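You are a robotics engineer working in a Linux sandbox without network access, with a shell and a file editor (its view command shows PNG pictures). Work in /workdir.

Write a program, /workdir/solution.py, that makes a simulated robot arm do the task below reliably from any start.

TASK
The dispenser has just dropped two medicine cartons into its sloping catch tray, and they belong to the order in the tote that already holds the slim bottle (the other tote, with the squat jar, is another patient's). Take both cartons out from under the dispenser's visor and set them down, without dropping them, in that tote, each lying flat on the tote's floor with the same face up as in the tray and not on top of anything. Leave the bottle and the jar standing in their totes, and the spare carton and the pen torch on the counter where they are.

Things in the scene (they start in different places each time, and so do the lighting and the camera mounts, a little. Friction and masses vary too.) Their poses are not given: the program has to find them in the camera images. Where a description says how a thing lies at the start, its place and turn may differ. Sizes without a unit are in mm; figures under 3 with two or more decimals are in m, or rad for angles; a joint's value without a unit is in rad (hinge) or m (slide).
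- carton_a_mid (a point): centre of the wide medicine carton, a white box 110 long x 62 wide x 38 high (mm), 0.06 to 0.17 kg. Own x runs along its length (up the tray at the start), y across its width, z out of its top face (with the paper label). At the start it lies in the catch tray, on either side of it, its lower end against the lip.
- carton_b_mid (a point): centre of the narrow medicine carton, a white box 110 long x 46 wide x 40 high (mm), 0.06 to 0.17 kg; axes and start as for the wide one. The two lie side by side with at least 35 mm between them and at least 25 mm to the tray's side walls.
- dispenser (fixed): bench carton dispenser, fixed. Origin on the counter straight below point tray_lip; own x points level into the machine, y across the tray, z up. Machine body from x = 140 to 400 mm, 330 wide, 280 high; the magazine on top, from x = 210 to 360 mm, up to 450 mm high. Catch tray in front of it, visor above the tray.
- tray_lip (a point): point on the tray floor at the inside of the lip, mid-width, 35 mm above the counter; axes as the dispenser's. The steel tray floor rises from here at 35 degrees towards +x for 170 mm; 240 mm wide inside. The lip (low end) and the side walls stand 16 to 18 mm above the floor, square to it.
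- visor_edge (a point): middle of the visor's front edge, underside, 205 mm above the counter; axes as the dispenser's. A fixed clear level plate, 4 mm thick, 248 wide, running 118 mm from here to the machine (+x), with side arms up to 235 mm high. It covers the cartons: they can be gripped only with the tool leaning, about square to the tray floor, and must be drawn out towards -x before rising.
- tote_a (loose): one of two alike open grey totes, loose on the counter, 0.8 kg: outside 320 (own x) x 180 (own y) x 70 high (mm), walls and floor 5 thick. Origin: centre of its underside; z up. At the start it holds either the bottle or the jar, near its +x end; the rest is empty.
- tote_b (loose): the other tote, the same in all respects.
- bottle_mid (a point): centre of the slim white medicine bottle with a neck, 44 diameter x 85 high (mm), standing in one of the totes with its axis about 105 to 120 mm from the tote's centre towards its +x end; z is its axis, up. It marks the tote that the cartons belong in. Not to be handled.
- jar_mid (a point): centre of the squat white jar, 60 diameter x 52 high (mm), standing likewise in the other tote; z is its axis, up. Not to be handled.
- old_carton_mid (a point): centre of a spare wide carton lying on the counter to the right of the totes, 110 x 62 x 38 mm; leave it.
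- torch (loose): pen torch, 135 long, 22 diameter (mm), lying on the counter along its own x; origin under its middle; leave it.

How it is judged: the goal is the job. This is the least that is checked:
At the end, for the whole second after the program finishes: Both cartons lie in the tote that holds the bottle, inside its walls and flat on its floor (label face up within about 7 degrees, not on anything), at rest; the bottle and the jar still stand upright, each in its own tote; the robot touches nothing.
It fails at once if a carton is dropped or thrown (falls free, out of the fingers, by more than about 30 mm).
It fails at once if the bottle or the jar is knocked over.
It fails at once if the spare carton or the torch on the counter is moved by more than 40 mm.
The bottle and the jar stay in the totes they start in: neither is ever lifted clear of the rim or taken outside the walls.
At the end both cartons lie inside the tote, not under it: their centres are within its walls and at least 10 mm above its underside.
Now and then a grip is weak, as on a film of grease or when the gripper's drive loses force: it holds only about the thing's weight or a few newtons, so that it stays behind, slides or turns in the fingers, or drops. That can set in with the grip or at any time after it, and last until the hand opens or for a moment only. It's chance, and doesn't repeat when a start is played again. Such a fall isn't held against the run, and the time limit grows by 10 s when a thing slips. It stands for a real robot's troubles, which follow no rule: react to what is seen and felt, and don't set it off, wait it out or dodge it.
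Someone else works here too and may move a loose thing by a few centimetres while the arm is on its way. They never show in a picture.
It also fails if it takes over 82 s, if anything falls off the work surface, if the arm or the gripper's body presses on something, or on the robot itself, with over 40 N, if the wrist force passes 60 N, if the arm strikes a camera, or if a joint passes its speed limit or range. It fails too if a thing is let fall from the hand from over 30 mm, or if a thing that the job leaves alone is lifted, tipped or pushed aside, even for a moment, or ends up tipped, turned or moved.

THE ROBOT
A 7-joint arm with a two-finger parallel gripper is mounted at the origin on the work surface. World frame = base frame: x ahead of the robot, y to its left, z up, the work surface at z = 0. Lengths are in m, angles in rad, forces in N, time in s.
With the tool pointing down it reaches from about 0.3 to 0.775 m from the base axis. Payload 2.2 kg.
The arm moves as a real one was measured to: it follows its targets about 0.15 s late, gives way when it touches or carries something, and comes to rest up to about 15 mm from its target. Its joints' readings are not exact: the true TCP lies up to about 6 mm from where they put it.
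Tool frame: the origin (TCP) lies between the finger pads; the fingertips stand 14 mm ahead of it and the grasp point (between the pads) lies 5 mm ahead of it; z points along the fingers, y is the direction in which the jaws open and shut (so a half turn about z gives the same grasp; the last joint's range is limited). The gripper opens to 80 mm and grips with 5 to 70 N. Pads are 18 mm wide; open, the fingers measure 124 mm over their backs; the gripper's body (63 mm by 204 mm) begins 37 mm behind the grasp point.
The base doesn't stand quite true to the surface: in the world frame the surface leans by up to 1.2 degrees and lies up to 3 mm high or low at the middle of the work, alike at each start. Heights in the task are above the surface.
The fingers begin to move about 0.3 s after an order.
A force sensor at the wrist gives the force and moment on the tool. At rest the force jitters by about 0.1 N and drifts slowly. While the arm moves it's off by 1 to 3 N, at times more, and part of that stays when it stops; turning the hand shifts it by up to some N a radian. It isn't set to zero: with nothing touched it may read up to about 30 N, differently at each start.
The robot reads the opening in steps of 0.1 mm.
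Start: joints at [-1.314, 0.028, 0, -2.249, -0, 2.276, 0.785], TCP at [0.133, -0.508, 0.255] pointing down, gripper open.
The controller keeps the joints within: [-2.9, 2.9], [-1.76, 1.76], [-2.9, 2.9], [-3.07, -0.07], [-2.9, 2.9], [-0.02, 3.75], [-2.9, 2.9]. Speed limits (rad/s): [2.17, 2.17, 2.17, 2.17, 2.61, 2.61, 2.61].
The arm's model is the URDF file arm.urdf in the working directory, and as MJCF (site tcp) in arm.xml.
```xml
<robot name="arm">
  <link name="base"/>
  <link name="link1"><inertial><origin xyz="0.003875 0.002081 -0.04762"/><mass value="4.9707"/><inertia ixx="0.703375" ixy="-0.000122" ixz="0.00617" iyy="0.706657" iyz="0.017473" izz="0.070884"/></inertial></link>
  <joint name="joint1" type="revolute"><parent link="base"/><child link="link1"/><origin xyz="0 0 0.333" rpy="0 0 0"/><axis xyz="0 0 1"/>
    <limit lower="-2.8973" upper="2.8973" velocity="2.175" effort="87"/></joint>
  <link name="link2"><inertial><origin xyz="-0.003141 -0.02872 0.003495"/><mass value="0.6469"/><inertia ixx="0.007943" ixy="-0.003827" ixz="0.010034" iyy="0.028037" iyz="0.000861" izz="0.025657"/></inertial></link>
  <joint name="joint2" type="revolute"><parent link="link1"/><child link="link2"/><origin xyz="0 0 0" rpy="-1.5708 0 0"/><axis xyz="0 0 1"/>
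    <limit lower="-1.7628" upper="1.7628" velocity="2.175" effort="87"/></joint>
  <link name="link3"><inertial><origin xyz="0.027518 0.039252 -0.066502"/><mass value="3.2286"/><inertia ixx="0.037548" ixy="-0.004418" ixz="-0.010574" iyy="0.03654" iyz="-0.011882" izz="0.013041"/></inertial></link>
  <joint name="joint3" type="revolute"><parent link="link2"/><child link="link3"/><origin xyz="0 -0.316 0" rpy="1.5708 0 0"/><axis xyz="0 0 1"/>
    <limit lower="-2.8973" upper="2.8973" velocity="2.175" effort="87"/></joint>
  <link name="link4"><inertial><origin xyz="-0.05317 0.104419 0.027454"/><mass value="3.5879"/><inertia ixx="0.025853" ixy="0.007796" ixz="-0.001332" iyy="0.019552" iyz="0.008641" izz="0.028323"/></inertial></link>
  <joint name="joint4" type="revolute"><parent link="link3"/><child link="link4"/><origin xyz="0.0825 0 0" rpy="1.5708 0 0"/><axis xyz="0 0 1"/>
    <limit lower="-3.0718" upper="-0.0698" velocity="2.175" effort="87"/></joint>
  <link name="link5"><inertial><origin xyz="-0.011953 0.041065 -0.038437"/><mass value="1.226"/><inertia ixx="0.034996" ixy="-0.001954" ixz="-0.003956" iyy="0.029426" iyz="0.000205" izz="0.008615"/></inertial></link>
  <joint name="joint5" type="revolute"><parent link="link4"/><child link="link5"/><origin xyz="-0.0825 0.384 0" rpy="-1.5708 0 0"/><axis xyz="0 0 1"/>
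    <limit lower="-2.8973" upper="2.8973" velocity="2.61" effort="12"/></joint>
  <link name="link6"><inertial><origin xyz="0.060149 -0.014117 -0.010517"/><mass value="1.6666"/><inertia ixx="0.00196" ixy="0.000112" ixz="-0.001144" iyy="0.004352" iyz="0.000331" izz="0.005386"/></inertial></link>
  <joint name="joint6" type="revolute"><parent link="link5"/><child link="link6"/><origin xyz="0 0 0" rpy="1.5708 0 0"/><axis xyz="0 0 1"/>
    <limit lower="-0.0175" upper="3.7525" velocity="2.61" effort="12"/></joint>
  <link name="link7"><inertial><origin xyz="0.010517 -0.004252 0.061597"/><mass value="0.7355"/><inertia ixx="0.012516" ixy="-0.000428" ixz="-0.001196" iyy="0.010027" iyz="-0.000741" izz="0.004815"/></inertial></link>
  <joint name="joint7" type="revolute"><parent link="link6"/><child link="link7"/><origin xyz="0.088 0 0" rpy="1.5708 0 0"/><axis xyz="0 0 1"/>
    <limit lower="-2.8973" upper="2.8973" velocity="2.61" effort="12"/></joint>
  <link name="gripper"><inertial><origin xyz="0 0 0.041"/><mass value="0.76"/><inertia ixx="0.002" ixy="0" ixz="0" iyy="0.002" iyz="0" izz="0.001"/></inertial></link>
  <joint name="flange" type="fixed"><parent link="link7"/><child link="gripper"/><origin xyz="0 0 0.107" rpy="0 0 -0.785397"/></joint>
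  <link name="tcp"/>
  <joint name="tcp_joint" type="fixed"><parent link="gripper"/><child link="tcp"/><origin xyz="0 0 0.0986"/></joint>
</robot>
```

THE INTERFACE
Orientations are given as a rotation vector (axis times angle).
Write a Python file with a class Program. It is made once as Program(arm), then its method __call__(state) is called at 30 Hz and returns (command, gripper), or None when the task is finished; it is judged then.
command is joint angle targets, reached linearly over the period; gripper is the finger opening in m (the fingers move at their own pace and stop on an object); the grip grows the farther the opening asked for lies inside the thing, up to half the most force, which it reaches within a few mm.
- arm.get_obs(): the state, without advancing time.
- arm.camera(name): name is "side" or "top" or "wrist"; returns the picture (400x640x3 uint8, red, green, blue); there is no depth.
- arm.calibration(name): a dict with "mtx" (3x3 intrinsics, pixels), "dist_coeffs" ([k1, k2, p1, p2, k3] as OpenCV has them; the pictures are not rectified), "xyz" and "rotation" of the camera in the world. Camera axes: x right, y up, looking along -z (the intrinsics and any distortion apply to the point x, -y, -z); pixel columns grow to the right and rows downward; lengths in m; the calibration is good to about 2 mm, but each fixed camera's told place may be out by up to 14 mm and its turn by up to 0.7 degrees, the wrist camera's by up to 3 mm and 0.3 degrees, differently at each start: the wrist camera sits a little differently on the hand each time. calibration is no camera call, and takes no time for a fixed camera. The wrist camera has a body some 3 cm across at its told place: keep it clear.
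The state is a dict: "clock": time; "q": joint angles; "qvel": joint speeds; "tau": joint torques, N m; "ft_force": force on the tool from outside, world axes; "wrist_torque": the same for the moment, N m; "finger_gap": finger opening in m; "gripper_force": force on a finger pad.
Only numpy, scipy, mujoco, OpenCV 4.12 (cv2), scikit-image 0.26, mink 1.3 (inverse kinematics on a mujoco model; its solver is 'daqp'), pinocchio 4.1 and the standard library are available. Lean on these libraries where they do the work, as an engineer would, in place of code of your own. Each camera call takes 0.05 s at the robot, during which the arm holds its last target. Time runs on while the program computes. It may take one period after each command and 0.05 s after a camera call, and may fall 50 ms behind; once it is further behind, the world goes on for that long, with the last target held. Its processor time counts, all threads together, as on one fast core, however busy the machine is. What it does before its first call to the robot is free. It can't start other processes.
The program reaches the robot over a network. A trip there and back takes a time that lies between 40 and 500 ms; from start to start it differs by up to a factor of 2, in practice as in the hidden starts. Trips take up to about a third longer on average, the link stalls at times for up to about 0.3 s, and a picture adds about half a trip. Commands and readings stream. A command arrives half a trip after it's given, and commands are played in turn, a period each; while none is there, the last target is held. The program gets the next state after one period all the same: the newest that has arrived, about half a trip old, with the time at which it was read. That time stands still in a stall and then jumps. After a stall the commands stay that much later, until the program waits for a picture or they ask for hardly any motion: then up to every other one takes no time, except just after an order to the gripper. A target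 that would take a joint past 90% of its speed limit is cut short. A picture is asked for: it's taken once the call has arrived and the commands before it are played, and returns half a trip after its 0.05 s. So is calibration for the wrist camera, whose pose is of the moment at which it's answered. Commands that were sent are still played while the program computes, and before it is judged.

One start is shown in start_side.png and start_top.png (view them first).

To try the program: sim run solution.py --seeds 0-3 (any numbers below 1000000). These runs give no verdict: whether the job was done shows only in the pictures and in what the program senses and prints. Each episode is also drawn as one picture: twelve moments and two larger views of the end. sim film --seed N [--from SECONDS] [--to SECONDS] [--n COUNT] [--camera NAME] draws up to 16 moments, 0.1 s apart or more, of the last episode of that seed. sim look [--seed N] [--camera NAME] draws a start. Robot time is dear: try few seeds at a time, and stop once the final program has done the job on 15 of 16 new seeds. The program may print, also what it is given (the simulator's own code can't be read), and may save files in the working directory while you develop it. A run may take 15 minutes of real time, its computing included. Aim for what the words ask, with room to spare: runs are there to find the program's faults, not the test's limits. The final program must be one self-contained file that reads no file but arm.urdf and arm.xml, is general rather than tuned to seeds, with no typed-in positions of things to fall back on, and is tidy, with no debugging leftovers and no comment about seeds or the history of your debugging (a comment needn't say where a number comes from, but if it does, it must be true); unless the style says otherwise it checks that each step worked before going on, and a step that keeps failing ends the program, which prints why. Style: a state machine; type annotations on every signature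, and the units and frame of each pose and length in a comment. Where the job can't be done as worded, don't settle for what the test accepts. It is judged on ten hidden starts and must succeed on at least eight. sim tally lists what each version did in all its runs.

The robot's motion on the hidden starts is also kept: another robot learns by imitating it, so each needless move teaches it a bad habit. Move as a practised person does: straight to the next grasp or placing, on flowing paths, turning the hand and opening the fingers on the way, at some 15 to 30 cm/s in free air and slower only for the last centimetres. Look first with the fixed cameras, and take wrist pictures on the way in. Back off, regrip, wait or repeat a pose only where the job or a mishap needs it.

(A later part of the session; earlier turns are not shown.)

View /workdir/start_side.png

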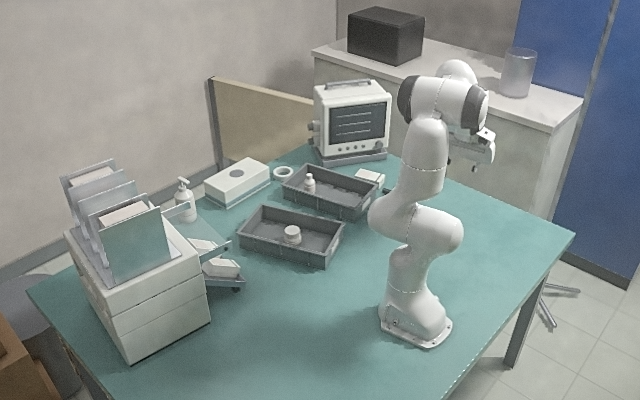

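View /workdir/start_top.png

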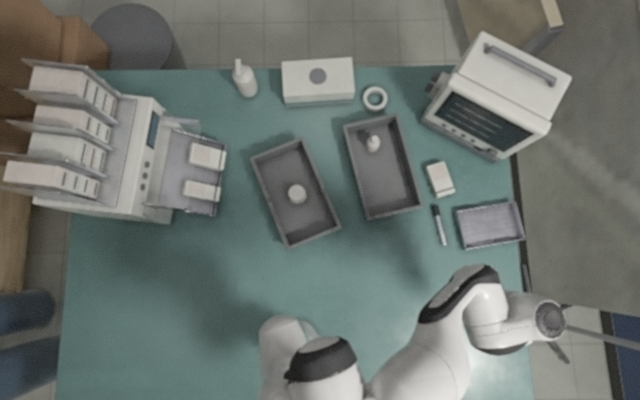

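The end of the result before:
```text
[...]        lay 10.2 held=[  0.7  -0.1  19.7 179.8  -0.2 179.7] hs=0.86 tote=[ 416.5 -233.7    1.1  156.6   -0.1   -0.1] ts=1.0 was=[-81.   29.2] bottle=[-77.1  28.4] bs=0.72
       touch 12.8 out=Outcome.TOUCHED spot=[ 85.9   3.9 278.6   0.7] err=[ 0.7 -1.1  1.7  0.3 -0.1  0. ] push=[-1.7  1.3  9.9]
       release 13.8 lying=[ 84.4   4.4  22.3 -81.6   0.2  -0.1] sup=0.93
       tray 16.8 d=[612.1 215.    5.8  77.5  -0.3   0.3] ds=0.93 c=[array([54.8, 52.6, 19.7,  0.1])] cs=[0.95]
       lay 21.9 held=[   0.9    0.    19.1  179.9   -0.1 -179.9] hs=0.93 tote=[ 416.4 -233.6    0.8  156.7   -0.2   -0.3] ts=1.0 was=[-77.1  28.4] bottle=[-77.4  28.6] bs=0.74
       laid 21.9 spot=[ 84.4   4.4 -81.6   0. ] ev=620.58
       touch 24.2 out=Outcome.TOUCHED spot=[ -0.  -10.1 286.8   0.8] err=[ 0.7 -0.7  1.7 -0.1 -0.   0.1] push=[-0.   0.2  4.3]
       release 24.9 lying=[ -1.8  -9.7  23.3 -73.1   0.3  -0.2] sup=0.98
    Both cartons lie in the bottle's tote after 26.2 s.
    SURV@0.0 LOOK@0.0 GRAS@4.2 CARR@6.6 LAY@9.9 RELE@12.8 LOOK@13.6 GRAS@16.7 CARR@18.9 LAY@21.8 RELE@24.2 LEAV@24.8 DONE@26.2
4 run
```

```bash
cd /workdir && ls -t pics | head -6; cat > dev/t_speed.py <<'E'
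from lib import *
import matplotlib; matplotlib.use('Agg'); import matplotlib.pyplot as plt
fs=runs()[-4:]
fig,ax=plt.subplots(len(fs),1,figsize=(15,9))
for a,f in zip(ax,fs):
    st=[p for p in load(f) if p[0]=='st']
    t=np.array([p[1]['clock'] for p in st]);P=np.array([K.tool(p[1]['q'])[:3,3] for p in st]);k=np.r_[True,np.diff(t)>0]
    t=t[k];P=P[k];v=np.linalg.norm(np.diff(P,axis=0),axis=1)/np.diff(t)
    a.plot(t[1:],v);a.plot(t,P[:,2]);a.plot(t,np.array([p[1]['finger_gap'] for p in st])[k]);a.grid()
    print((np.diff(t)*(v<.01)).sum(),t[-1],(v*np.diff(t)).sum())
plt.tight_layout();plt.savefig('/workdir/speed.png')
E
python3 dev/t_speed.py
```

```text
film_51_15.png
film_51_14.png
film_51_13.png
film_51_12.png
z.png
film_47_8.png
Traceback (most recent call last):
  File "/workdir/dev/t_speed.py", line 2, in <module>
    import matplotlib; matplotlib.use('Agg'); import matplotlib.pyplot as plt
    ^^^^^^^^^^^^^^^^^
ModuleNotFoundError: No module named 'matplotlib'
```

```bash
cd /workdir && cat > dev/t_speed.py <<'E'
from lib import *
fs=runs()[-4:]
im=np.full((200*len(fs),1500,3),255,np.uint8)
for i,f in enumerate(fs):
    st=[p for p in load(f) if p[0]=='st']
    t=np.array([p[1]['clock'] for p in st]);P=np.array([K.tool(p[1]['q'])[:3,3] for p in st]);k=np.r_[True,np.diff(t)>0]
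    t=t[k];P=P[k];v=np.linalg.norm(np.diff(P,axis=0),axis=1)/np.diff(t)
    for y in (0,.1,.2,.3):cv2.line(im,(0,int(200*i+195-y*500)),(1500,int(200*i+195-y*500)),(210,210,210))
    for tt,y,c in((t[1:],v,(255,0,0)),(t,P[:,2],(0,150,0)),(t,np.array([p[1]['finger_gap'] for p in st])[k],(0,0,255))):
        cv2.polylines(im,[np.c_[tt*50,200*i+195-y*500].astype(np.int32)],False,c,1,cv2.LINE_AA)
    print((np.diff(t)*(v<.01)).sum(),t[-1],(v*np.diff(t)).sum())
cv2.imwrite('/workdir/dev/speed.png',im)
E
python3 dev/t_speed.py
```

View /workdir/dev/speed.png

View /workdir/pics/film_51_12.png

```text
7.091699999999994 26.525 2.9128865313947623
7.1667000000000005 26.2083 3.304121918400728
8.591900000000003 27.1167 3.086082523932562
6.992099999999995 24.5917 2.581816038582885
```

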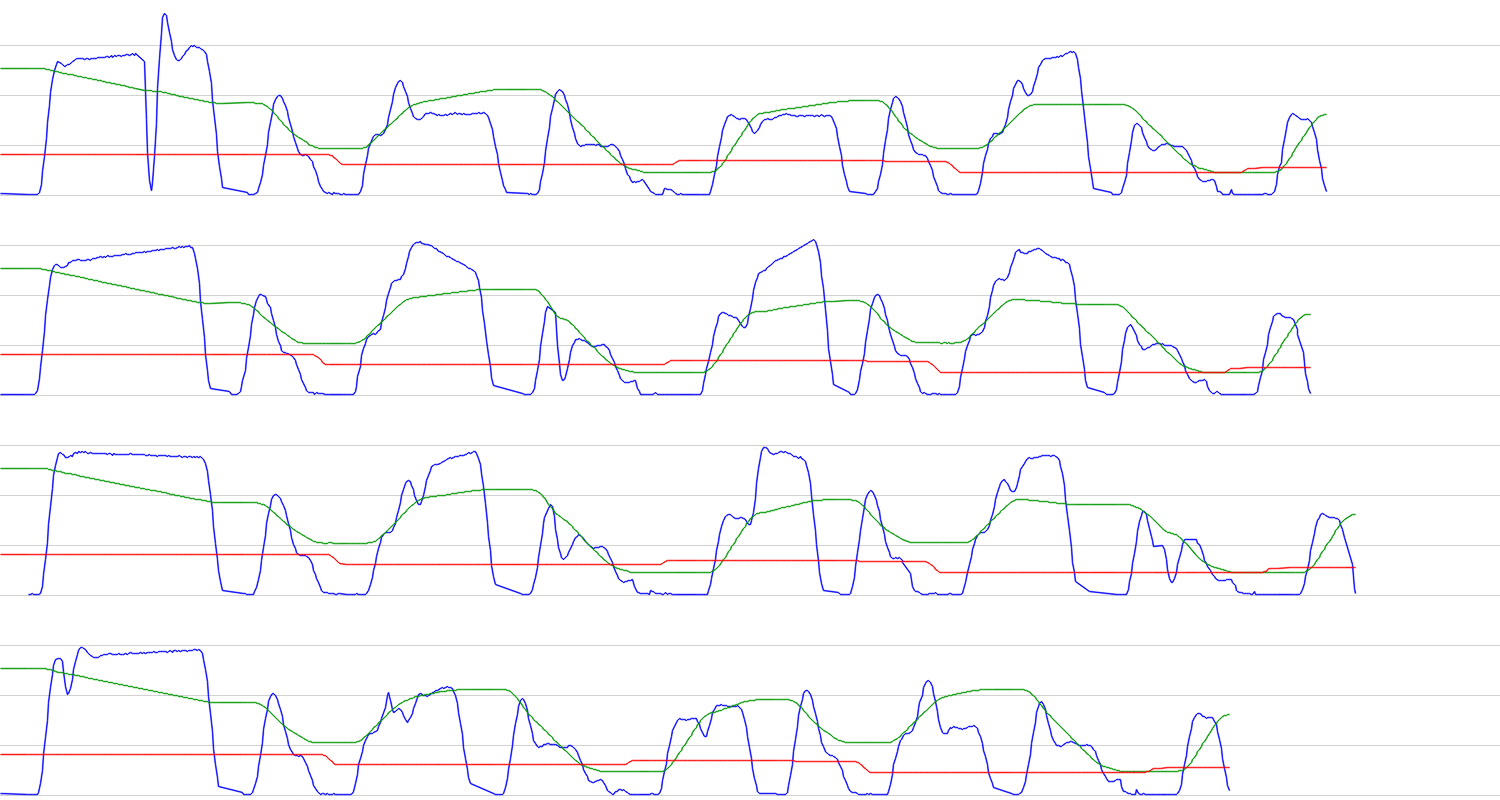

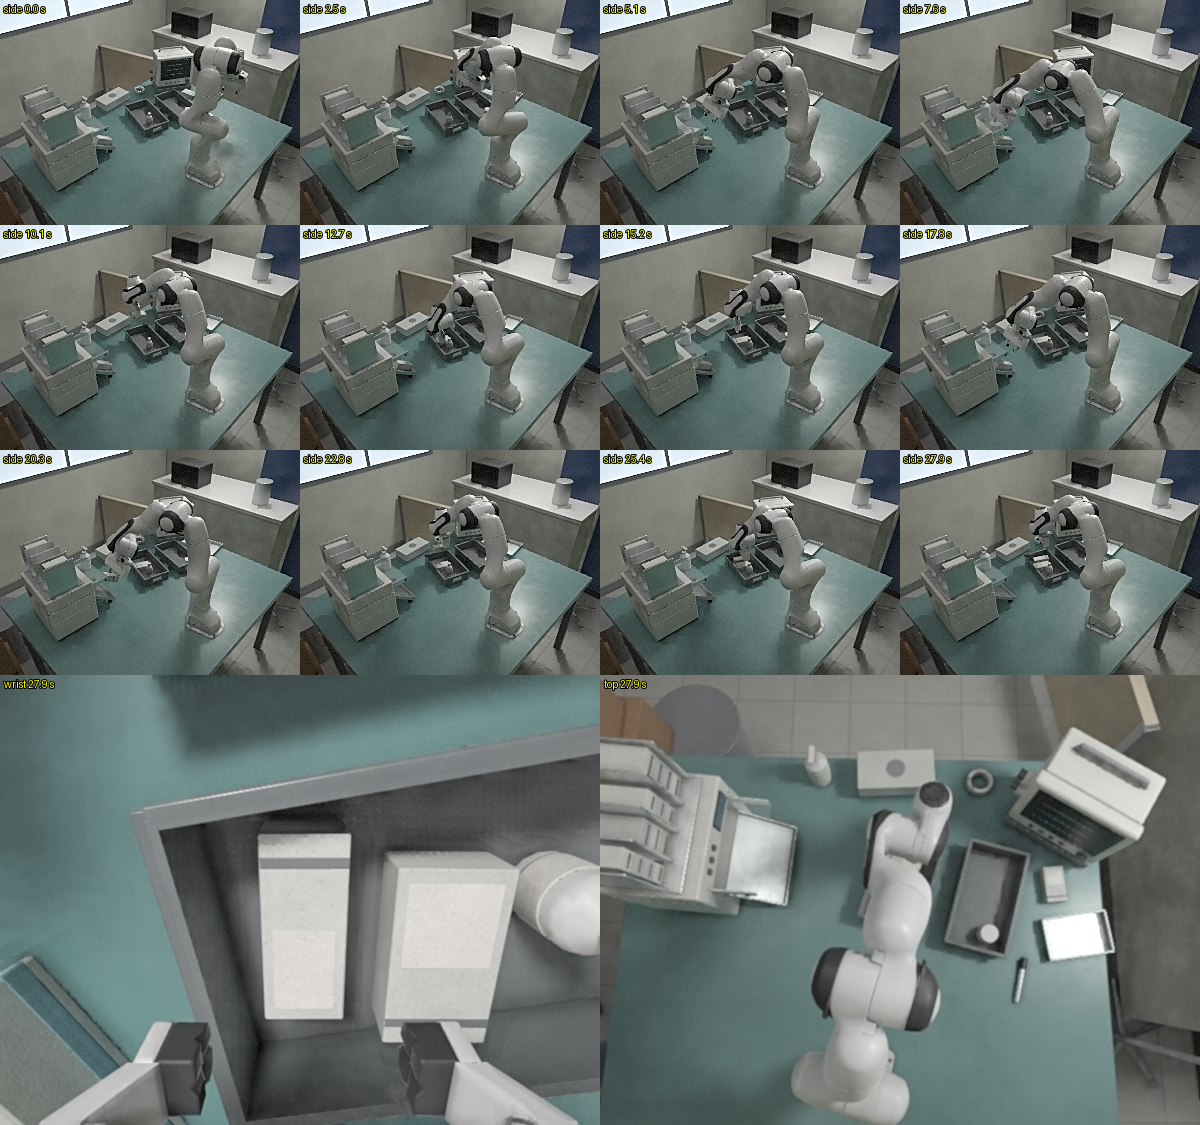

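```bash
cd /workdir && cat > dev/t_moved.py <<'E'
from lib import *
for f in runs():
    d=load(f);pics=[p for p in d if p[0]=='pic' and len(p)>5 and isinstance(p[5],dict) and 'tote' in p[5]]
    pics=[p for p in pics if p[4]!='SURVEY']
    if len(pics)<3: continue
    T=np.array([p[5]['tote'][:2,3] for p in pics]);B=np.array([np.asarray(p[5]['bottle'])[:2] for p in pics])
    st=[p for p in d if p[0]=='st' and p[2]=='CARRY']
    g=[p[1]['gripper_force'] for p in st]
    print(f[-12:],len(pics),'tote',np.abs(np.diff(T,axis=0)).max().round(3),'bottle',np.abs(np.diff(B,axis=0)).max().round(3),'minforce',round(min(g),1) if g else None)
E
python3 dev/t_moved.py; for m in weak ours; do sed "s/XX/$m/" dev/mis_tpl.py > dev/mis_$m.py; done; sim run dev/mis_weak.py --seeds 16 | grep -v drawn;  sim run dev/mis_ours.py --seeds 14 | grep -v drawn
```

```text
26628864.pkl 3 tote 0.013 bottle 0.0 minforce 35.0
28114195.pkl 5 tote 0.011 bottle 0.003 minforce 35.0
62831270.pkl 3 tote 0.055 bottle 0.0 minforce 35.0
25225685.pkl 3 tote 0.019 bottle 0.003 minforce 35.0
68316203.pkl 6 tote 0.01 bottle 0.004 minforce 35.0
02531787.pkl 6 tote 0.009 bottle 0.005 minforce 35.0
04050588.pkl 6 tote 0.014 bottle 0.002 minforce 35.0
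50457879.pkl 5 tote 0.0 bottle 0.0 minforce 35.0
21260591.pkl 5 tote 0.0 bottle 0.0 minforce 35.0
06496402.pkl 8 tote 0.003 bottle 0.0 minforce 8.2
22238943.pkl 5 tote 0.0 bottle 0.0 minforce 35.0
28809432.pkl 5 tote 0.0 bottle 0.0 minforce 35.0
97976804.pkl 5 tote 0.0 bottle 0.0 minforce 11.8
17517908.pkl 5 tote 0.0 bottle 0.0 minforce 35.0
45601274.pkl 5 tote 0.0 bottle 0.0 minforce 35.0
31552252.pkl 6 tote 0.007 bottle 0.006 minforce 35.0
31691662.pkl 6 tote 0.011 bottle 0.003 minforce 34.9
60826243.pkl 6 tote 0.006 bottle 0.004 minforce 35.0
69729149.pkl 6 tote 0.01 bottle 0.005 minforce 35.0
36992037.pkl 8 tote 0.019 bottle 0.002 minforce 35.0
06341122.pkl 8 tote 0.002 bottle 0.005 minforce 0.0
33024192.pkl 9 tote 0.014 bottle 0.049 minforce 35.0
77955166.pkl 8 tote 0.009 bottle 0.003 minforce 35.0
55556161.pkl 6 tote 0.009 bottle 0.004 minforce 35.0
66581251.pkl 6 tote 0.007 bottle 0.004 minforce 35.0
24049282.pkl 6 tote 0.013 bottle 0.003 minforce 35.0
24057772.pkl 6 tote 0.013 bottle 0.003 minforce 35.0
seed 16: ran (31.67 s, 1.17 s of it while the program computed)
  peaks (forces smoothed over 0.04 s; joint_speed as a share of its limit): {'wrist_N': 7.89, 'joint_speed': 0.55}
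  printed:
    run_1799227905883169990.pkl
       tray 4.2 d=[466.2 253.8   5.6  71.3  -0.2   0.1] ds=0.99 c=[array([ 55.3, -62.9,  18.7,  -0.2]), array([55.1, 50.1, 20. ,  0.2])] cs=[0.92, 0.86]
    7.9 s, CARRY: the wide carton slipped out
       tray 9.4 d=[466.4 254.5   5.5  71.4  -0.4   0.1] ds=0.94 c=[array([ 54.6, -67.8,  19.1,  -0.3]), array([54.6, 50.5, 19.9,  0.4])] cs=[0.94, 0.9]
       lay 14.2 held=[   0.7   -0.    19.5  179.7   -0.4 -179.7] hs=0.9 tote=[ 504.2 -140.3    1.2   36.1    0.     0.1] ts=0.88 was=[-15.7  16.1] bottle=[-16.7  19.4] bs=0.96
       touch 17.2 out=Outcome.TOUCHED spot=[74.9 -9.9 29.7  0.6] err=[ 0.6 -1.2  0.4 -0.1 -0.1  0.1] push=[-1.3  0.5  4.8]
       release 17.9 lying=[ 75.  -11.4  23.9  30.1   0.1   0.5] sup=0.89
       tray 20.6 d=[466.3 254.6   5.2  71.3  -0.6   0.3] ds=1.0 c=[array([54.9, 50.4, 19.7,  0. ])] cs=[1.0]
       lay 25.3 held=[ -17.5    0.2   18.   179.9   -0.3 -179.7] hs=0.9 tote=[ 503.9 -141.     1.2   36.4    0.     0.2] ts=1.0 was=[-16.7  19.4] bottle=[-17.1  19.5] bs=1.0
       laid 25.3 spot=[ 75.  -11.4  30.1   0. ] ev=672.45
       touch 28.3 out=Outcome.TOUCHED spot=[-88.8  -9.4  78.  -17.6] err=[1.8 0.4 1.8 0.1 0.1 0.1] push=[-3.1  1.   8.4]
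       release 29.0 lying=[-89.3 -10.9  25.3  78.3  -2.3  -0.1] sup=0.91
    Both cartons lie in the bottle's tote after 30.3 s.
    SURV@0.0 LOOK@0.0 GRAS@4.0 CARR@6.5 LOOK@7.9 GRAS@9.1 CARR@11.6 LAY@14.0 RELE@17.2 LOOK@17.8 GRAS@20.5 CARR@22.7 LAY@25.2 RELE@28.3 LEAV@28.9 DONE@30.3
1 run
seed 14: ran (21.16 s, 0.9 s of it while the program computed)
  peaks (forces smoothed over 0.04 s; joint_speed as a share of its limit): {'wrist_N': 6.42, 'joint_speed': 0.55}
  printed:
    run_1799227938152672090.pkl
       tray 4.5 d=[570.4 256.4   5.6  55.2  -0.1   0.1] ds=0.97 c=[array([54.7, 57.1, 19.2,  0.2]), array([ 54.9, -57.5,  19.8,  -0.1])] cs=[0.85, 0.9]
    14.4 s, LAY: the wide carton slipped out
       search 16.1 at=[ 529.    91.9  128.  -150.3  -15.2  -35.6] sup=0.51 ev=-287.98 up=True
    16.1 s, SEARCH: can't find the wide carton lying label up
       search 17.3 at=[443.9  86.  121.4 -22.7 -28.9  37.1] sup=0.8 ev=-14.24 up=False
    17.3 s, SEARCH: can't find the wide carton lying label up
       search 18.6 at=[550.6 293.2 149.1 -34.2  -6.6  28.8] sup=0.76 ev=359.23 up=False
    18.6 s, SEARCH: can't find the wide carton lying label up
       search 19.7 at=[517.8 333.9  33.7 -34.5  -0.3  34.3] sup=0.53 ev=-112.76 up=True
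    Gave up in SEARCH at 19.7 s: can't find the wide carton lying label up (failure 4 of this step)
    SURV@0.0 LOOK@0.0 GRAS@4.3 CARR@6.7 LAY@9.3 SEAR@14.4
1 run
```

```bash
cd /workdir && cat > dev/t_w.py <<'E'
from lib import *
np.set_printoptions(precision=3,suppress=True,linewidth=200)
for f in runs():
    if f[-12:] in('06496402.pkl','97976804.pkl'):
        d=load(f);print(f)
        st=[p for p in d if p[0]=='st']
        last=None
        for p in st:
            key=(p[2],round(p[1]['gripper_force']/5),round(p[1]['finger_gap']*500))
            if key!=last: print(round(p[1]['clock'],2),p[2],round(p[1]['gripper_force'],1),p[1]['finger_gap'],K.tool(p[1]['q'])[:3,3],p[4] and p[4][1]);last=key
d=load(runs()[-1]);pics=[p for p in d if p[0]=='pic' and p[4]=='SEARCH']
cv2.imwrite('/workdir/dev/z.png',np.vstack([np.hstack([p[2] for p in pics[:2]]),np.hstack([p[2] for p in pics[2:4]])])[:,:,::-1])
E
python3 dev/t_w.py
```

View /workdir/dev/z.png

```text
/workdir/data/run_1799227229806496402.pkl
0.0 SURVEY 0.0 0.080464 [ 0.133 -0.508  0.253] 0.08
0.02 LOOK_IN_TRAY 0.0 0.080464 [ 0.133 -0.508  0.253] 0.08
4.23 GRASP 0.0 0.080036 [0.399 0.196 0.185] 0.08
6.42 GRASP 0.0 0.077789 [0.436 0.306 0.103] 0.032
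6.47 GRASP 0.0 0.07457899999999999 [0.436 0.306 0.103] 0.032
6.5 GRASP 0.0 0.071583 [0.436 0.306 0.103] 0.032
6.53 GRASP 0.0 0.069122 [0.436 0.306 0.103] 0.032
6.57 GRASP 0.0 0.065056 [0.436 0.306 0.103] 0.032
6.6 GRASP 12.7 0.061953 [0.436 0.306 0.103] 0.032
6.63 GRASP 35.0 0.061739 [0.436 0.306 0.103] 0.032
6.67 CARRY 35.0 0.061739 [0.436 0.306 0.103] 0.032
8.27 CARRY 11.9 0.061953 [0.401 0.161 0.194] 0.032
8.33 CARRY 35.0 0.061739 [0.41  0.146 0.194] 0.032
10.17 LAY 35.0 0.061739 [ 0.416 -0.292  0.193] 0.032
13.74 RELEASE 35.0 0.061739 [ 0.618 -0.09   0.049] 0.07
14.11 RELEASE 0.0 0.062488 [ 0.619 -0.091  0.049] 0.07
14.14 RELEASE 0.0 0.064521 [ 0.619 -0.091  0.049] 0.07
14.18 RELEASE 0.0 0.067089 [ 0.619 -0.09   0.049] 0.07
14.24 RELEASE 0.0 0.069229 [ 0.619 -0.091  0.049] 0.07
14.38 LOOK_IN_TRAY 0.0 0.069978 [ 0.619 -0.091  0.049] 0.07
17.46 GRASP 0.0 0.069978 [0.421 0.177 0.19 ] 0.066
18.18 GRASP 0.0 0.067731 [0.427 0.18  0.185] 0.066
18.21 GRASP 0.0 0.066875 [0.43  0.181 0.182] 0.066
19.48 GRASP 0.0 0.063237 [0.503 0.209 0.093] 0.016
19.51 GRASP 0.0 0.060562 [0.503 0.209 0.093] 0.016
19.54 GRASP 0.0 0.057566 [0.504 0.209 0.093] 0.016
19.57 GRASP 0.0 0.054356 [0.504 0.209 0.093] 0.016
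19.61 GRASP 0.0 0.051146 [0.503 0.209 0.093] 0.016
19.64 GRASP 0.2 0.047828999999999997 [0.503 0.209 0.093] 0.016
19.68 GRASP 35.0 0.045795999999999996 [0.503 0.209 0.093] 0.016
19.74 CARRY 35.0 0.045795999999999996 [0.503 0.209 0.093] 0.016
21.54 CARRY 26.2 0.045795999999999996 [0.422 0.045 0.184] 0.016
21.57 CARRY 12.5 0.045903 [0.422 0.04  0.185] 0.016
21.61 CARRY 35.0 0.045795999999999996 [0.421 0.034 0.185] 0.016
26.5 LAY 35.0 0.045795999999999996 [ 0.242 -0.272  0.193] None
/workdir/data/run_1799227244097976804.pkl
0.0 SURVEY 0.0 0.080464 [ 0.133 -0.508  0.253] 0.08
0.0 LOOK_IN_TRAY 0.0 0.080464 [ 0.133 -0.508  0.253] 0.08
4.63 GRASP 0.0 0.080036 [0.419 0.232 0.185] 0.08
6.94 GRASP 0.0 0.078859 [0.515 0.306 0.104] 0.032
6.97 GRASP 0.0 0.076612 [0.515 0.306 0.104] 0.032
7.01 GRASP 0.0 0.07382999999999999 [0.515 0.306 0.104] 0.032
7.04 GRASP 0.0 0.070727 [0.515 0.306 0.104] 0.032
7.08 GRASP 0.0 0.067517 [0.515 0.306 0.104] 0.032
7.11 GRASP 0.0 0.064307 [0.515 0.306 0.104] 0.032
7.14 GRASP 35.0 0.061739 [0.515 0.306 0.104] 0.032
7.21 CARRY 35.0 0.061739 [0.515 0.306 0.104] 0.032
12.19 CARRY 26.2 0.061846 [ 0.277 -0.131  0.193] 0.032
12.22 CARRY 14.9 0.061953 [ 0.277 -0.131  0.193] 0.032
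12.25 CARRY 11.8 0.061953 [ 0.277 -0.131  0.193] 0.032
12.29 CARRY 35.0 0.061739 [ 0.277 -0.131  0.192] 0.032
13.3 LAY 35.0 0.061739 [ 0.276 -0.131  0.19 ] None
```

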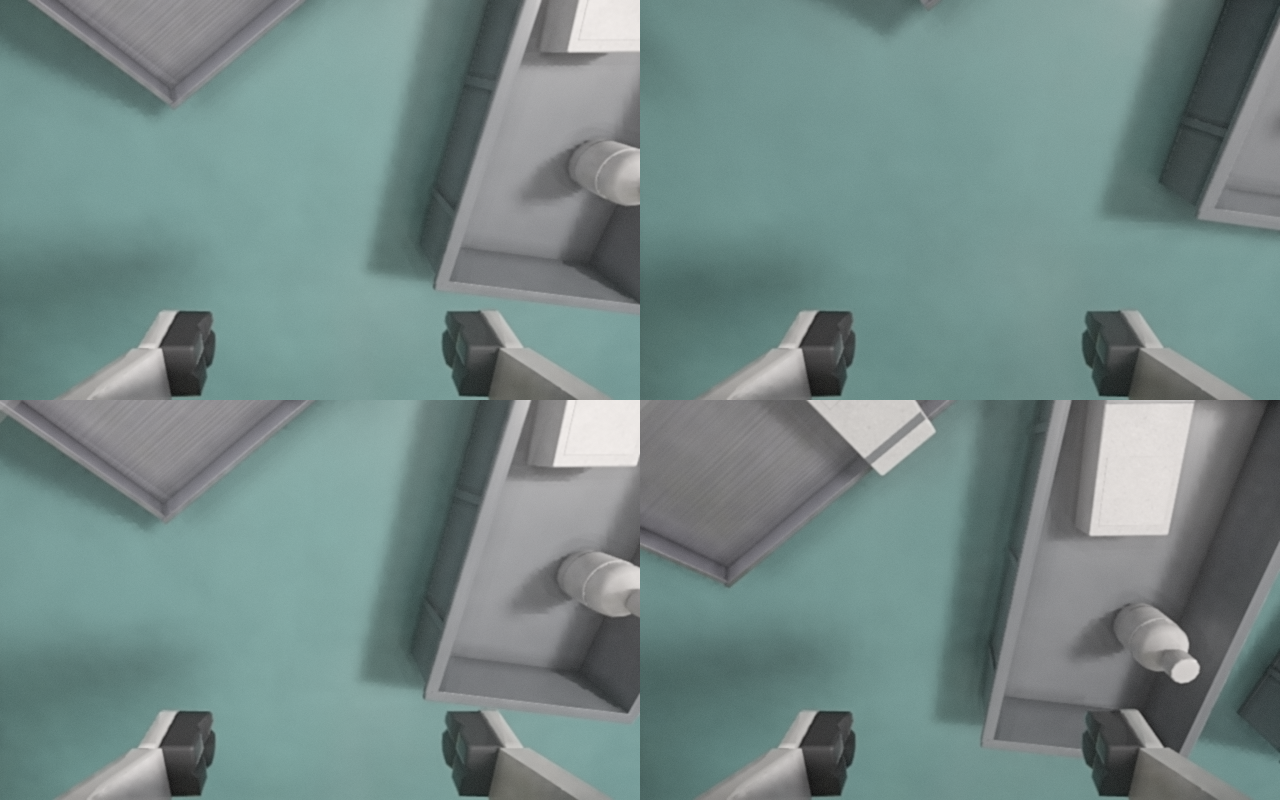

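```bash
cd /workdir && sed -i 's/c.in_hand=pose((.03,.04,0))@h/c.pose=s.tool@pose((.03,.04,0))@h/' dev/mis_tpl.py && for m in weak ours rim other; do sed "s/XX/$m/" dev/mis_tpl.py > dev/mis_$m.py; done; sim run dev/mis_ours.py --seeds 14 | grep -v drawn; python3 - <<'E'
import sys;sys.path.insert(0,'dev')
from lib import *
d=load(runs()[-1]);p=[p for p in d if p[0]=='pic' and p[4]=='SEARCH'][0]
v,tool=wview(p)
px=np.array([[320,200],[0,0],[639,0],[0,310],[639,310],[320,310],[320,0]])
r=v.rays(px);g=v.camera[:3,3]+r*((.04-v.camera[2,3])/r[:,2:])
print(transform(inv(tool),g).round(3),tool[:3,3])
E
```

```text
seed 14: ran (31.99 s, 1.22 s of it while the program computed)
  peaks (forces smoothed over 0.04 s; joint_speed as a share of its limit): {'wrist_N': 7.29, 'joint_speed': 0.55}
  printed:
    run_1799227981267270788.pkl
       tray 4.5 d=[570.3 256.6   5.6  55.1  -0.1   0. ] ds=0.97 c=[array([54.7, 57. , 19.2,  0. ]), array([ 54.9, -57.8,  19.8,  -0. ])] cs=[0.85, 0.88]
    14.5 s, LAY: the wide carton slipped out
       search 15.6 at=[ 650.3   47.2   24.9 -160.5   -2.3   -5.6] sup=0.92 ev=617.41 up=True
       inspect 17.0 at=[ 651.7   46.5   26.6 -160.3    0.3   -0. ] sup=0.92 up=True
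       tray 19.3 d=[570.2 256.1   5.5  55.1  -0.3   0. ] ds=0.97 c=[array([ 55. , -57.4,  19.5,  -0.7])] cs=[0.92]
       lay 25.4 held=[ -18.8    0.3   19.6  179.5   -0.  -179.7] hs=0.9 tote=[568.5  12.2   2.8  10.7  -0.1   0.1] ts=0.85 was=[-48.4 -43.9] bottle=[-51.8 -42.4] bs=0.86
       laid 25.4 spot=[  88.5   18.4 -170.9    0. ] ev=757.65
       touch 28.5 out=Outcome.TOUCHED spot=[-99.4  12.2 255.5 -18.8] err=[-0.3  1.   1.1 -0.  -0.  -0. ] push=[-1.1  0.3  8.7]
       release 29.3 lying=[ -96.8   10.3   25.3 -103.6   -2.4    0.1] sup=0.96
    Both cartons lie in the bottle's tote after 30.6 s.
    SURV@0.0 LOOK@0.0 GRAS@4.4 CARR@6.7 LAY@9.4 SEAR@14.5 INSP@15.4 LOOK@16.8 GRAS@19.2 CARR@21.5 LAY@25.2 RELE@28.5 LEAV@29.2 DONE@30.6
1 run
[[-0.038 -0.002  0.208]
 [ 0.112 -0.226  0.209]
 [ 0.113  0.219  0.208]
 [-0.153 -0.31   0.209]
 [-0.152  0.304  0.208]
 [-0.152 -0.002  0.208]
 [ 0.112 -0.002  0.209]] [0.6585 0.018  0.2485]
```

```bash
cd /workdir && cat > dev/mis_moved.py <<'E'
import sys; sys.path.insert(0,'/workdir/dev')
from rec import *
import rec
from solution import *
class Program(rec.Program):
    n=0;g=0
    def look_in_tray(s):
        if s.n!=len(s.to_do):
            s.n=len(s.to_do);s.tote=s.tote@level_pose(.03*(-1)**s.n,.03,.1*(-1)**s.n);s.bottle=s.bottle+(.0,.025*(-1)**s.n)
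        return (yield from super().look_in_tray())
    def grasp(s):
        s.g+=1
        if s.g==1:s.carton.pose=s.carton.pose@pose((0,-.022*np.sign((inv(s.dispenser)@s.carton.pose)[1,3]),0))
        return (yield from super().grasp())
E
sim run dev/mis_moved.py --seeds 17-18 | grep -v drawn
```

```bash
cd /workdir && cat dev/t_bot.py; OMP_NUM_THREADS=1 python3 dev/t_bot.py 24 > /tmp/a.txt; sed -i 's/if fit.support > 0.6 and mean_contrast(view, cap/if fit.support > 0.55 and mean_contrast(view, cap/' src/b_vision.py;  OMP_NUM_THREADS=1 python3 dev/t_bot.py 24 > /tmp/b.txt; cat /tmp/b.txt | cut -c1-170; diff <(cut -c1-90 /tmp/a.txt) <(cut -c1-90 /tmp/b.txt)
```

```text
seed 17: ran (35.63 s, 1.39 s of it while the program computed)
  peaks (forces smoothed over 0.04 s; joint_speed as a share of its limit): {'wrist_N': 12.26, 'joint_speed': 0.32}
  printed:
    run_1799228022281620224.pkl
       tray 4.1 d=[538.9 181.7   4.1  77.1  -0.2  -0. ] ds=1.0 c=[array([ 54.7, -53.6,  19. ,   0.1]), array([54.8, 55. , 20.3,  0.6])] cs=[0.94, 0.87]
    5.7 s, GRASP: a finger met something at the wide carton
    5.9 s, LOOK_IN_TRAY: bumped into something
       tray 7.5 d=[539.  181.3   4.   77.2  -0.4   0. ] ds=1.0 c=[array([ 54.8, -59. ,  18.9,   0.2]), array([55.1, 55.7, 19.7,  0. ])] cs=[0.9, 0.94]
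       lay 12.8 held=[  -0.3    0.2   18.8 -180.    -0.2 -179.6] hs=0.95 tote=[ 539.6 -251.5    1.2  174.7    0.    -0. ] ts=0.82 was=[-55.   48.6] bottle=[-51.   23.6] bs=0.82
       touch 15.8 out=Outcome.TOUCHED spot=[ 24.8 -14.9 283.   -0.3] err=[ 0.2 -0.9  2.1 -0.2  0.1  0.2] push=[-0.5  0.2  4.6]
       release 16.7 lying=[ 23.8 -14.7  22.  -76.9   0.    0.3] sup=0.95
       tray 19.6 d=[538.7 182.4   4.2  77.2  -0.5   0.3] ds=0.99 c=[array([54.9, 55.1, 20.1,  0.3])] cs=[0.95]
    22.6 s, CARRY: the narrow carton slipped out
       tray 23.8 d=[539.5 180.1   4.4  77.2  -0.6   0.4] ds=1.0 c=[array([55.1, 48. , 19.8,  0.2])] cs=[0.98]
       lay 29.0 held=[  -0.4    0.2   20.   179.9   -0.4 -179.8] hs=0.9 tote=[ 538.6 -250.8   -0.   174.7   -0.1   -0.4] ts=0.94 was=[-51.   -1.4] bottle=[-53.8  23.3] bs=0.79
       laid 29.0 spot=[ 23.8 -14.7 -76.9   0. ] ev=0.0
       touch 31.8 out=Outcome.TOUCHED spot=[100.1  14.3 270.   -0.5] err=[ 1.1 -1.6  1.6 -0.1 -0.   0.2] push=[-0.3 -0.1  4.8]
       release 32.9 lying=[ 98.1  15.9  23.6 -89.7   0.8   0.2] sup=0.93
    Both cartons lie in the bottle's tote after 34.3 s.
    SURV@0.0 LOOK@0.0 GRAS@4.0 LOOK@5.7 GRAS@7.3 CARR@9.8 LAY@12.7 RELE@15.8 LOOK@16.5 GRAS@19.4 CARR@21.7 LOOK@22.6 GRAS@23.6 CARR@25.9 LAY@28.8 RELE@31.8 LEAV@32.7 DONE@34.3
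seed 18: ran (31.75 s, 1.31 s of it while the program computed)
  peaks (forces smoothed over 0.04 s; joint_speed as a share of its limit): {'wrist_N': 29.97, 'joint_speed': 0.41}
  printed:
    run_1799228022340618236.pkl
       tray 5.2 d=[532.4 370.8   6.6  55.   -0.1  -0.1] ds=0.94 c=[array([55.2, 57.1, 19.1,  0. ]), array([ 54.8, -58. ,  19.7,   0.1])] cs=[0.93, 0.89]
    6.7 s, GRASP: a finger met something at the wide carton
    6.9 s, LOOK_IN_TRAY: bumped into something
       tray 8.2 d=[532.7 370.8   6.4  54.9  -0.1  -0.1] ds=0.9 c=[array([55. , 55.9, 19.5,  0.2]), array([ 54.8, -58.3,  19.6,   0. ])] cs=[0.92, 0.96]
       lay 14.0 held=[   0.4    0.2   17.7 -179.2    0.2  179.5] hs=0.84 tote=[ 585.8 -164.1    1.4   41.2   -0.     0. ] ts=1.0 was=[73.1 31.5] bottle=[71.2  8.4] bs=0.92
       touch 16.6 out=Outcome.TOUCHED spot=[-89.5   6.7  71.6   0.4] err=[ 1.3 -0.3  0.8  0.3  0.1  0.1] push=[-2.2  0.4  8.9]
       release 17.3 lying=[-89.2   5.   22.   71.3   0.1  -0.4] sup=0.94
       tray 20.7 d=[532.5 370.    7.   54.9  -0.1  -0.2] ds=0.92 c=[array([ 54.7, -57.3,  19.8,  -0.5])] cs=[0.96]
       lay 25.7 held=[ -18.4    0.3   19.7  179.8   -0.  -179.4] hs=0.96 tote=[ 585.9 -163.8    1.1   41.1   -0.1    0.1] ts=1.0 was=[ 71.2 -16.6] bottle=[71.6  8.5] bs=0.88
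       laid 25.7 spot=[-89.2   5.   71.3   0. ] ev=326.63
       touch 28.4 out=Outcome.TOUCHED spot=[ -3.6  -9.5  70.2 -18.4] err=[ 1.5 -0.2  0.8 -0.1  0.   0.2] push=[-1.9  0.3  7. ]
       release 29.1 lying=[ -2.7 -10.2  24.8  71.   -1.2   0. ] sup=0.96
    Both cartons lie in the bottle's tote after 30.4 s.
    SURV@0.0 LOOK@0.0 GRAS@5.0 LOOK@6.7 GRAS@8.1 CARR@10.4 LAY@13.9 RELE@16.6 LOOK@17.2 GRAS@20.6 CARR@22.8 LAY@25.6 RELE@28.4 LEAV@29.0 DONE@30.4
2 run
```

```text
from lib import *
import time
from multiprocessing import Pool
def job(f):
    o=[]
    for p in [l for l in load(f) if l[0]=='pic' and l[4]=='LAY']:
        v,tool=wview(p);c=[c for c in p[5]['cartons'] if c['spot'] is None][0];v.hide(transform(tool@c['in_hand'],box_corners(-c['size']/2,c['size']/2)))
        t=find_tote(v,p[5]['tote']);t0=time.process_time();b=find_bottle(v,t.pose);t0=time.process_time()-t0
        o.append('%.2f %s'%(t.support,'None' if b is None else '%s %.2f %d'%((p6(inv(t.pose)@b.pose)[:2]-p[5]['bottle']*1000).round().astype(int),b.support,b.evidence)))
    return f[-10:-4]+' '+' | '.join(o)
print(*Pool(4).map(job,runs()[int(sys.argv[1]):]),sep='\n')
556161 0.87 [4 0] 0.89 260 | 1.00 [-2  0] 0.86 234
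581251 1.00 [ 4 -1] 0.72 59 | 1.00 [0 0] 0.74 69
049282 0.87 [-3 -1] 0.89 214 | 0.82 [ 0 -1] 0.88 255
057772 1.00 [-3  2] 0.81 136 | 0.99 [0 0] 0.85 179
169990 0.89 [-1  3] 0.97 251 | 1.00 [0 0] 1.00 287
672090 
270788 0.85 [-4  1] 0.90 228
620224 0.82 [  4 -25] 0.82 161 | 0.94 [-3 25] 0.79 106
618236 1.00 [ -2 -23] 0.92 273 | 1.00 [ 0 25] 0.88 207
```

```bash
cd /workdir && python3 - <<'E'
import sys;sys.path.insert(0,'dev')
from lib import *
np.set_printoptions(precision=3,suppress=True,linewidth=200)
d=load('data/run_1799228022281620224.pkl')
for p in d:
    if p[0]=='st' and 21.4<p[1]['clock']<23.2: print(round(p[1]['clock'],2),p[2],round(p[1]['gripper_force'],1),round(p[1]['finger_gap'],4),K.tool(p[1]['q'])[:3,3],p[4][1],np.round(p[1]['ft_force'],1))
E
sim film --seed 17 --from 21.6 --to 24 --n 12 --camera wrist
```

```text
21.43 GRASP 0.0 0.0626 [0.491 0.215 0.103] 0.016 [18.6  2.3 -4.5]
21.45 GRASP 0.0 0.0606 [0.491 0.215 0.103] 0.016 [18.6  2.5 -4.6]
21.48 GRASP 0.0 0.0576 [0.491 0.215 0.103] 0.016 [18.6  2.4 -4.8]
21.52 GRASP 0.0 0.0544 [0.491 0.215 0.103] 0.016 [18.6  2.5 -4.7]
21.55 GRASP 0.0 0.0511 [0.491 0.215 0.103] 0.016 [18.7  2.4 -4.7]
21.58 GRASP 1.0 0.0478 [0.491 0.215 0.103] 0.016 [19.5  2.5 -4.8]
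21.62 GRASP 35.0 0.0458 [0.491 0.215 0.103] 0.016 [18.4  1.8 -4.5]
21.66 GRASP 35.0 0.0458 [0.491 0.215 0.103] 0.016 [18.2  1.9 -4.5]
21.68 CARRY 35.0 0.0458 [0.491 0.215 0.103] 0.016 [18.3  1.8 -4.5]
21.73 CARRY 35.0 0.0458 [0.491 0.215 0.103] 0.016 [18.3  1.9 -4.6]
21.75 CARRY 35.0 0.0458 [0.491 0.215 0.103] 0.016 [18.2  1.9 -4.4]
21.79 CARRY 35.0 0.0458 [0.491 0.215 0.103] 0.016 [18.3  1.8 -4.5]
21.82 CARRY 19.7 0.0459 [0.491 0.215 0.103] 0.016 [18.1  1.8 -4.5]
21.85 CARRY 8.3 0.0459 [0.491 0.215 0.103] 0.016 [18.4  1.9 -4.5]
21.89 CARRY 4.2 0.046 [0.491 0.215 0.103] 0.016 [18.6  2.  -4.6]
21.93 CARRY 3.8 0.046 [0.491 0.215 0.103] 0.016 [18.6  1.9 -4.7]
21.96 CARRY 3.7 0.046 [0.492 0.215 0.103] 0.016 [18.3  2.8 -5.2]
21.98 CARRY 3.7 0.046 [0.492 0.214 0.103] 0.016 [18.   3.  -5.7]
22.02 CARRY 3.6 0.046 [0.492 0.214 0.103] 0.016 [17.4  3.7 -6.2]
22.06 CARRY 3.6 0.046 [0.493 0.213 0.104] 0.016 [18.   3.7 -5. ]
22.09 CARRY 3.6 0.046 [0.494 0.211 0.106] 0.016 [18.4  3.7 -5.3]
22.12 CARRY 3.6 0.046 [0.494 0.209 0.107] 0.016 [18.4  3.9 -5.5]
22.15 CARRY 3.6 0.046 [0.495 0.207 0.109] 0.016 [19.5  4.1 -5.9]
22.18 CARRY 3.6 0.0459 [0.495 0.205 0.111] 0.016 [18.7  3.4 -5.6]
22.22 CARRY 3.6 0.0459 [0.495 0.203 0.114] 0.016 [18.8  3.  -5.6]
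22.25 CARRY 0.0 0.0424 [0.495 0.2   0.117] 0.016 [18.8  2.7 -4.9]
22.29 CARRY 0.0 0.034 [0.495 0.198 0.122] 0.016 [18.4  2.9 -4.7]
22.32 CARRY 0.0 0.0291 [0.494 0.196 0.124] 0.016 [18.   2.4 -4.9]
22.35 CARRY 0.0 0.0229 [0.494 0.194 0.128] 0.016 [18.3  2.2 -4.6]
22.38 CARRY 0.0 0.0194 [0.493 0.192 0.131] 0.016 [17.7  2.9 -5.2]
22.42 CARRY 0.0 0.0177 [0.493 0.19  0.135] 0.016 [17.5  2.6 -4.7]
22.45 CARRY 0.0 0.0168 [0.492 0.187 0.138] 0.016 [18.   3.  -4.8]
22.49 CARRY 0.0 0.0164 [0.491 0.184 0.142] 0.016 [18.8  2.4 -3.3]
22.52 CARRY 0.0 0.0162 [0.49  0.181 0.145] 0.016 [18.2  1.4 -3.2]
22.55 CARRY 0.0 0.016 [0.489 0.179 0.147] 0.016 [18.4  2.3 -3.2]
22.58 CARRY 0.0 0.016 [0.488 0.177 0.149] 0.016 [18.4  1.7 -3.7]
22.62 LOOK_IN_TRAY 0.0 0.016 [0.488 0.175 0.151] 0.056 [18.2  2.5 -4.9]
22.65 LOOK_IN_TRAY 0.0 0.016 [0.487 0.173 0.152] 0.056 [18.9  2.3 -4.5]
22.68 LOOK_IN_TRAY 0.0 0.016 [0.487 0.172 0.153] 0.056 [18.4  2.1 -4.5]
22.72 LOOK_IN_TRAY 0.0 0.016 [0.486 0.171 0.153] 0.056 [18.2  1.8 -4.3]
22.75 LOOK_IN_TRAY 0.0 0.016 [0.486 0.171 0.153] 0.056 [18.3  2.1 -4.3]
22.78 LOOK_IN_TRAY 0.0 0.016 [0.485 0.171 0.153] 0.056 [18.4  3.3 -5. ]
22.82 LOOK_IN_TRAY 0.0 0.016 [0.485 0.171 0.153] 0.056 [18.4  2.8 -4.5]
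22.85 LOOK_IN_TRAY 0.0 0.016 [0.485 0.171 0.153] 0.056 [18.1  3.  -4.7]
22.88 LOOK_IN_TRAY 0.0 0.016 [0.485 0.171 0.153] 0.056 [17.9  2.8 -5. ]
22.92 LOOK_IN_TRAY 0.0 0.016 [0.485 0.17  0.153] 0.056 [17.8  3.  -5.1]
22.95 LOOK_IN_TRAY 0.0 0.016 [0.485 0.17  0.154] 0.056 [17.9  3.3 -5.4]
22.98 LOOK_IN_TRAY 0.0 0.016 [0.485 0.169 0.154] 0.056 [18.3  4.  -5.3]
23.02 LOOK_IN_TRAY 0.0 0.0171 [0.486 0.166 0.156] 0.056 [18.1  4.1 -5.2]
23.05 LOOK_IN_TRAY 0.0 0.0187 [0.486 0.164 0.158] 0.056 [17.8  4.5 -5.4]
23.07 LOOK_IN_TRAY 0.0 0.0208 [0.487 0.162 0.159] 0.056 [17.2  4.5 -5.8]
23.1 LOOK_IN_TRAY 0.0 0.0229 [0.488 0.159 0.161] 0.056 [17.   5.1 -6.7]
23.1 LOOK_IN_TRAY 0.0 0.0229 [0.488 0.159 0.161] 0.056 [17.   5.1 -6.7]
23.19 LOOK_IN_TRAY 0.0 0.0317 [0.492 0.143 0.17 ] 0.056 [18.6  2.6 -2.7]
picture: /workdir/pics/part_0_17.png
```

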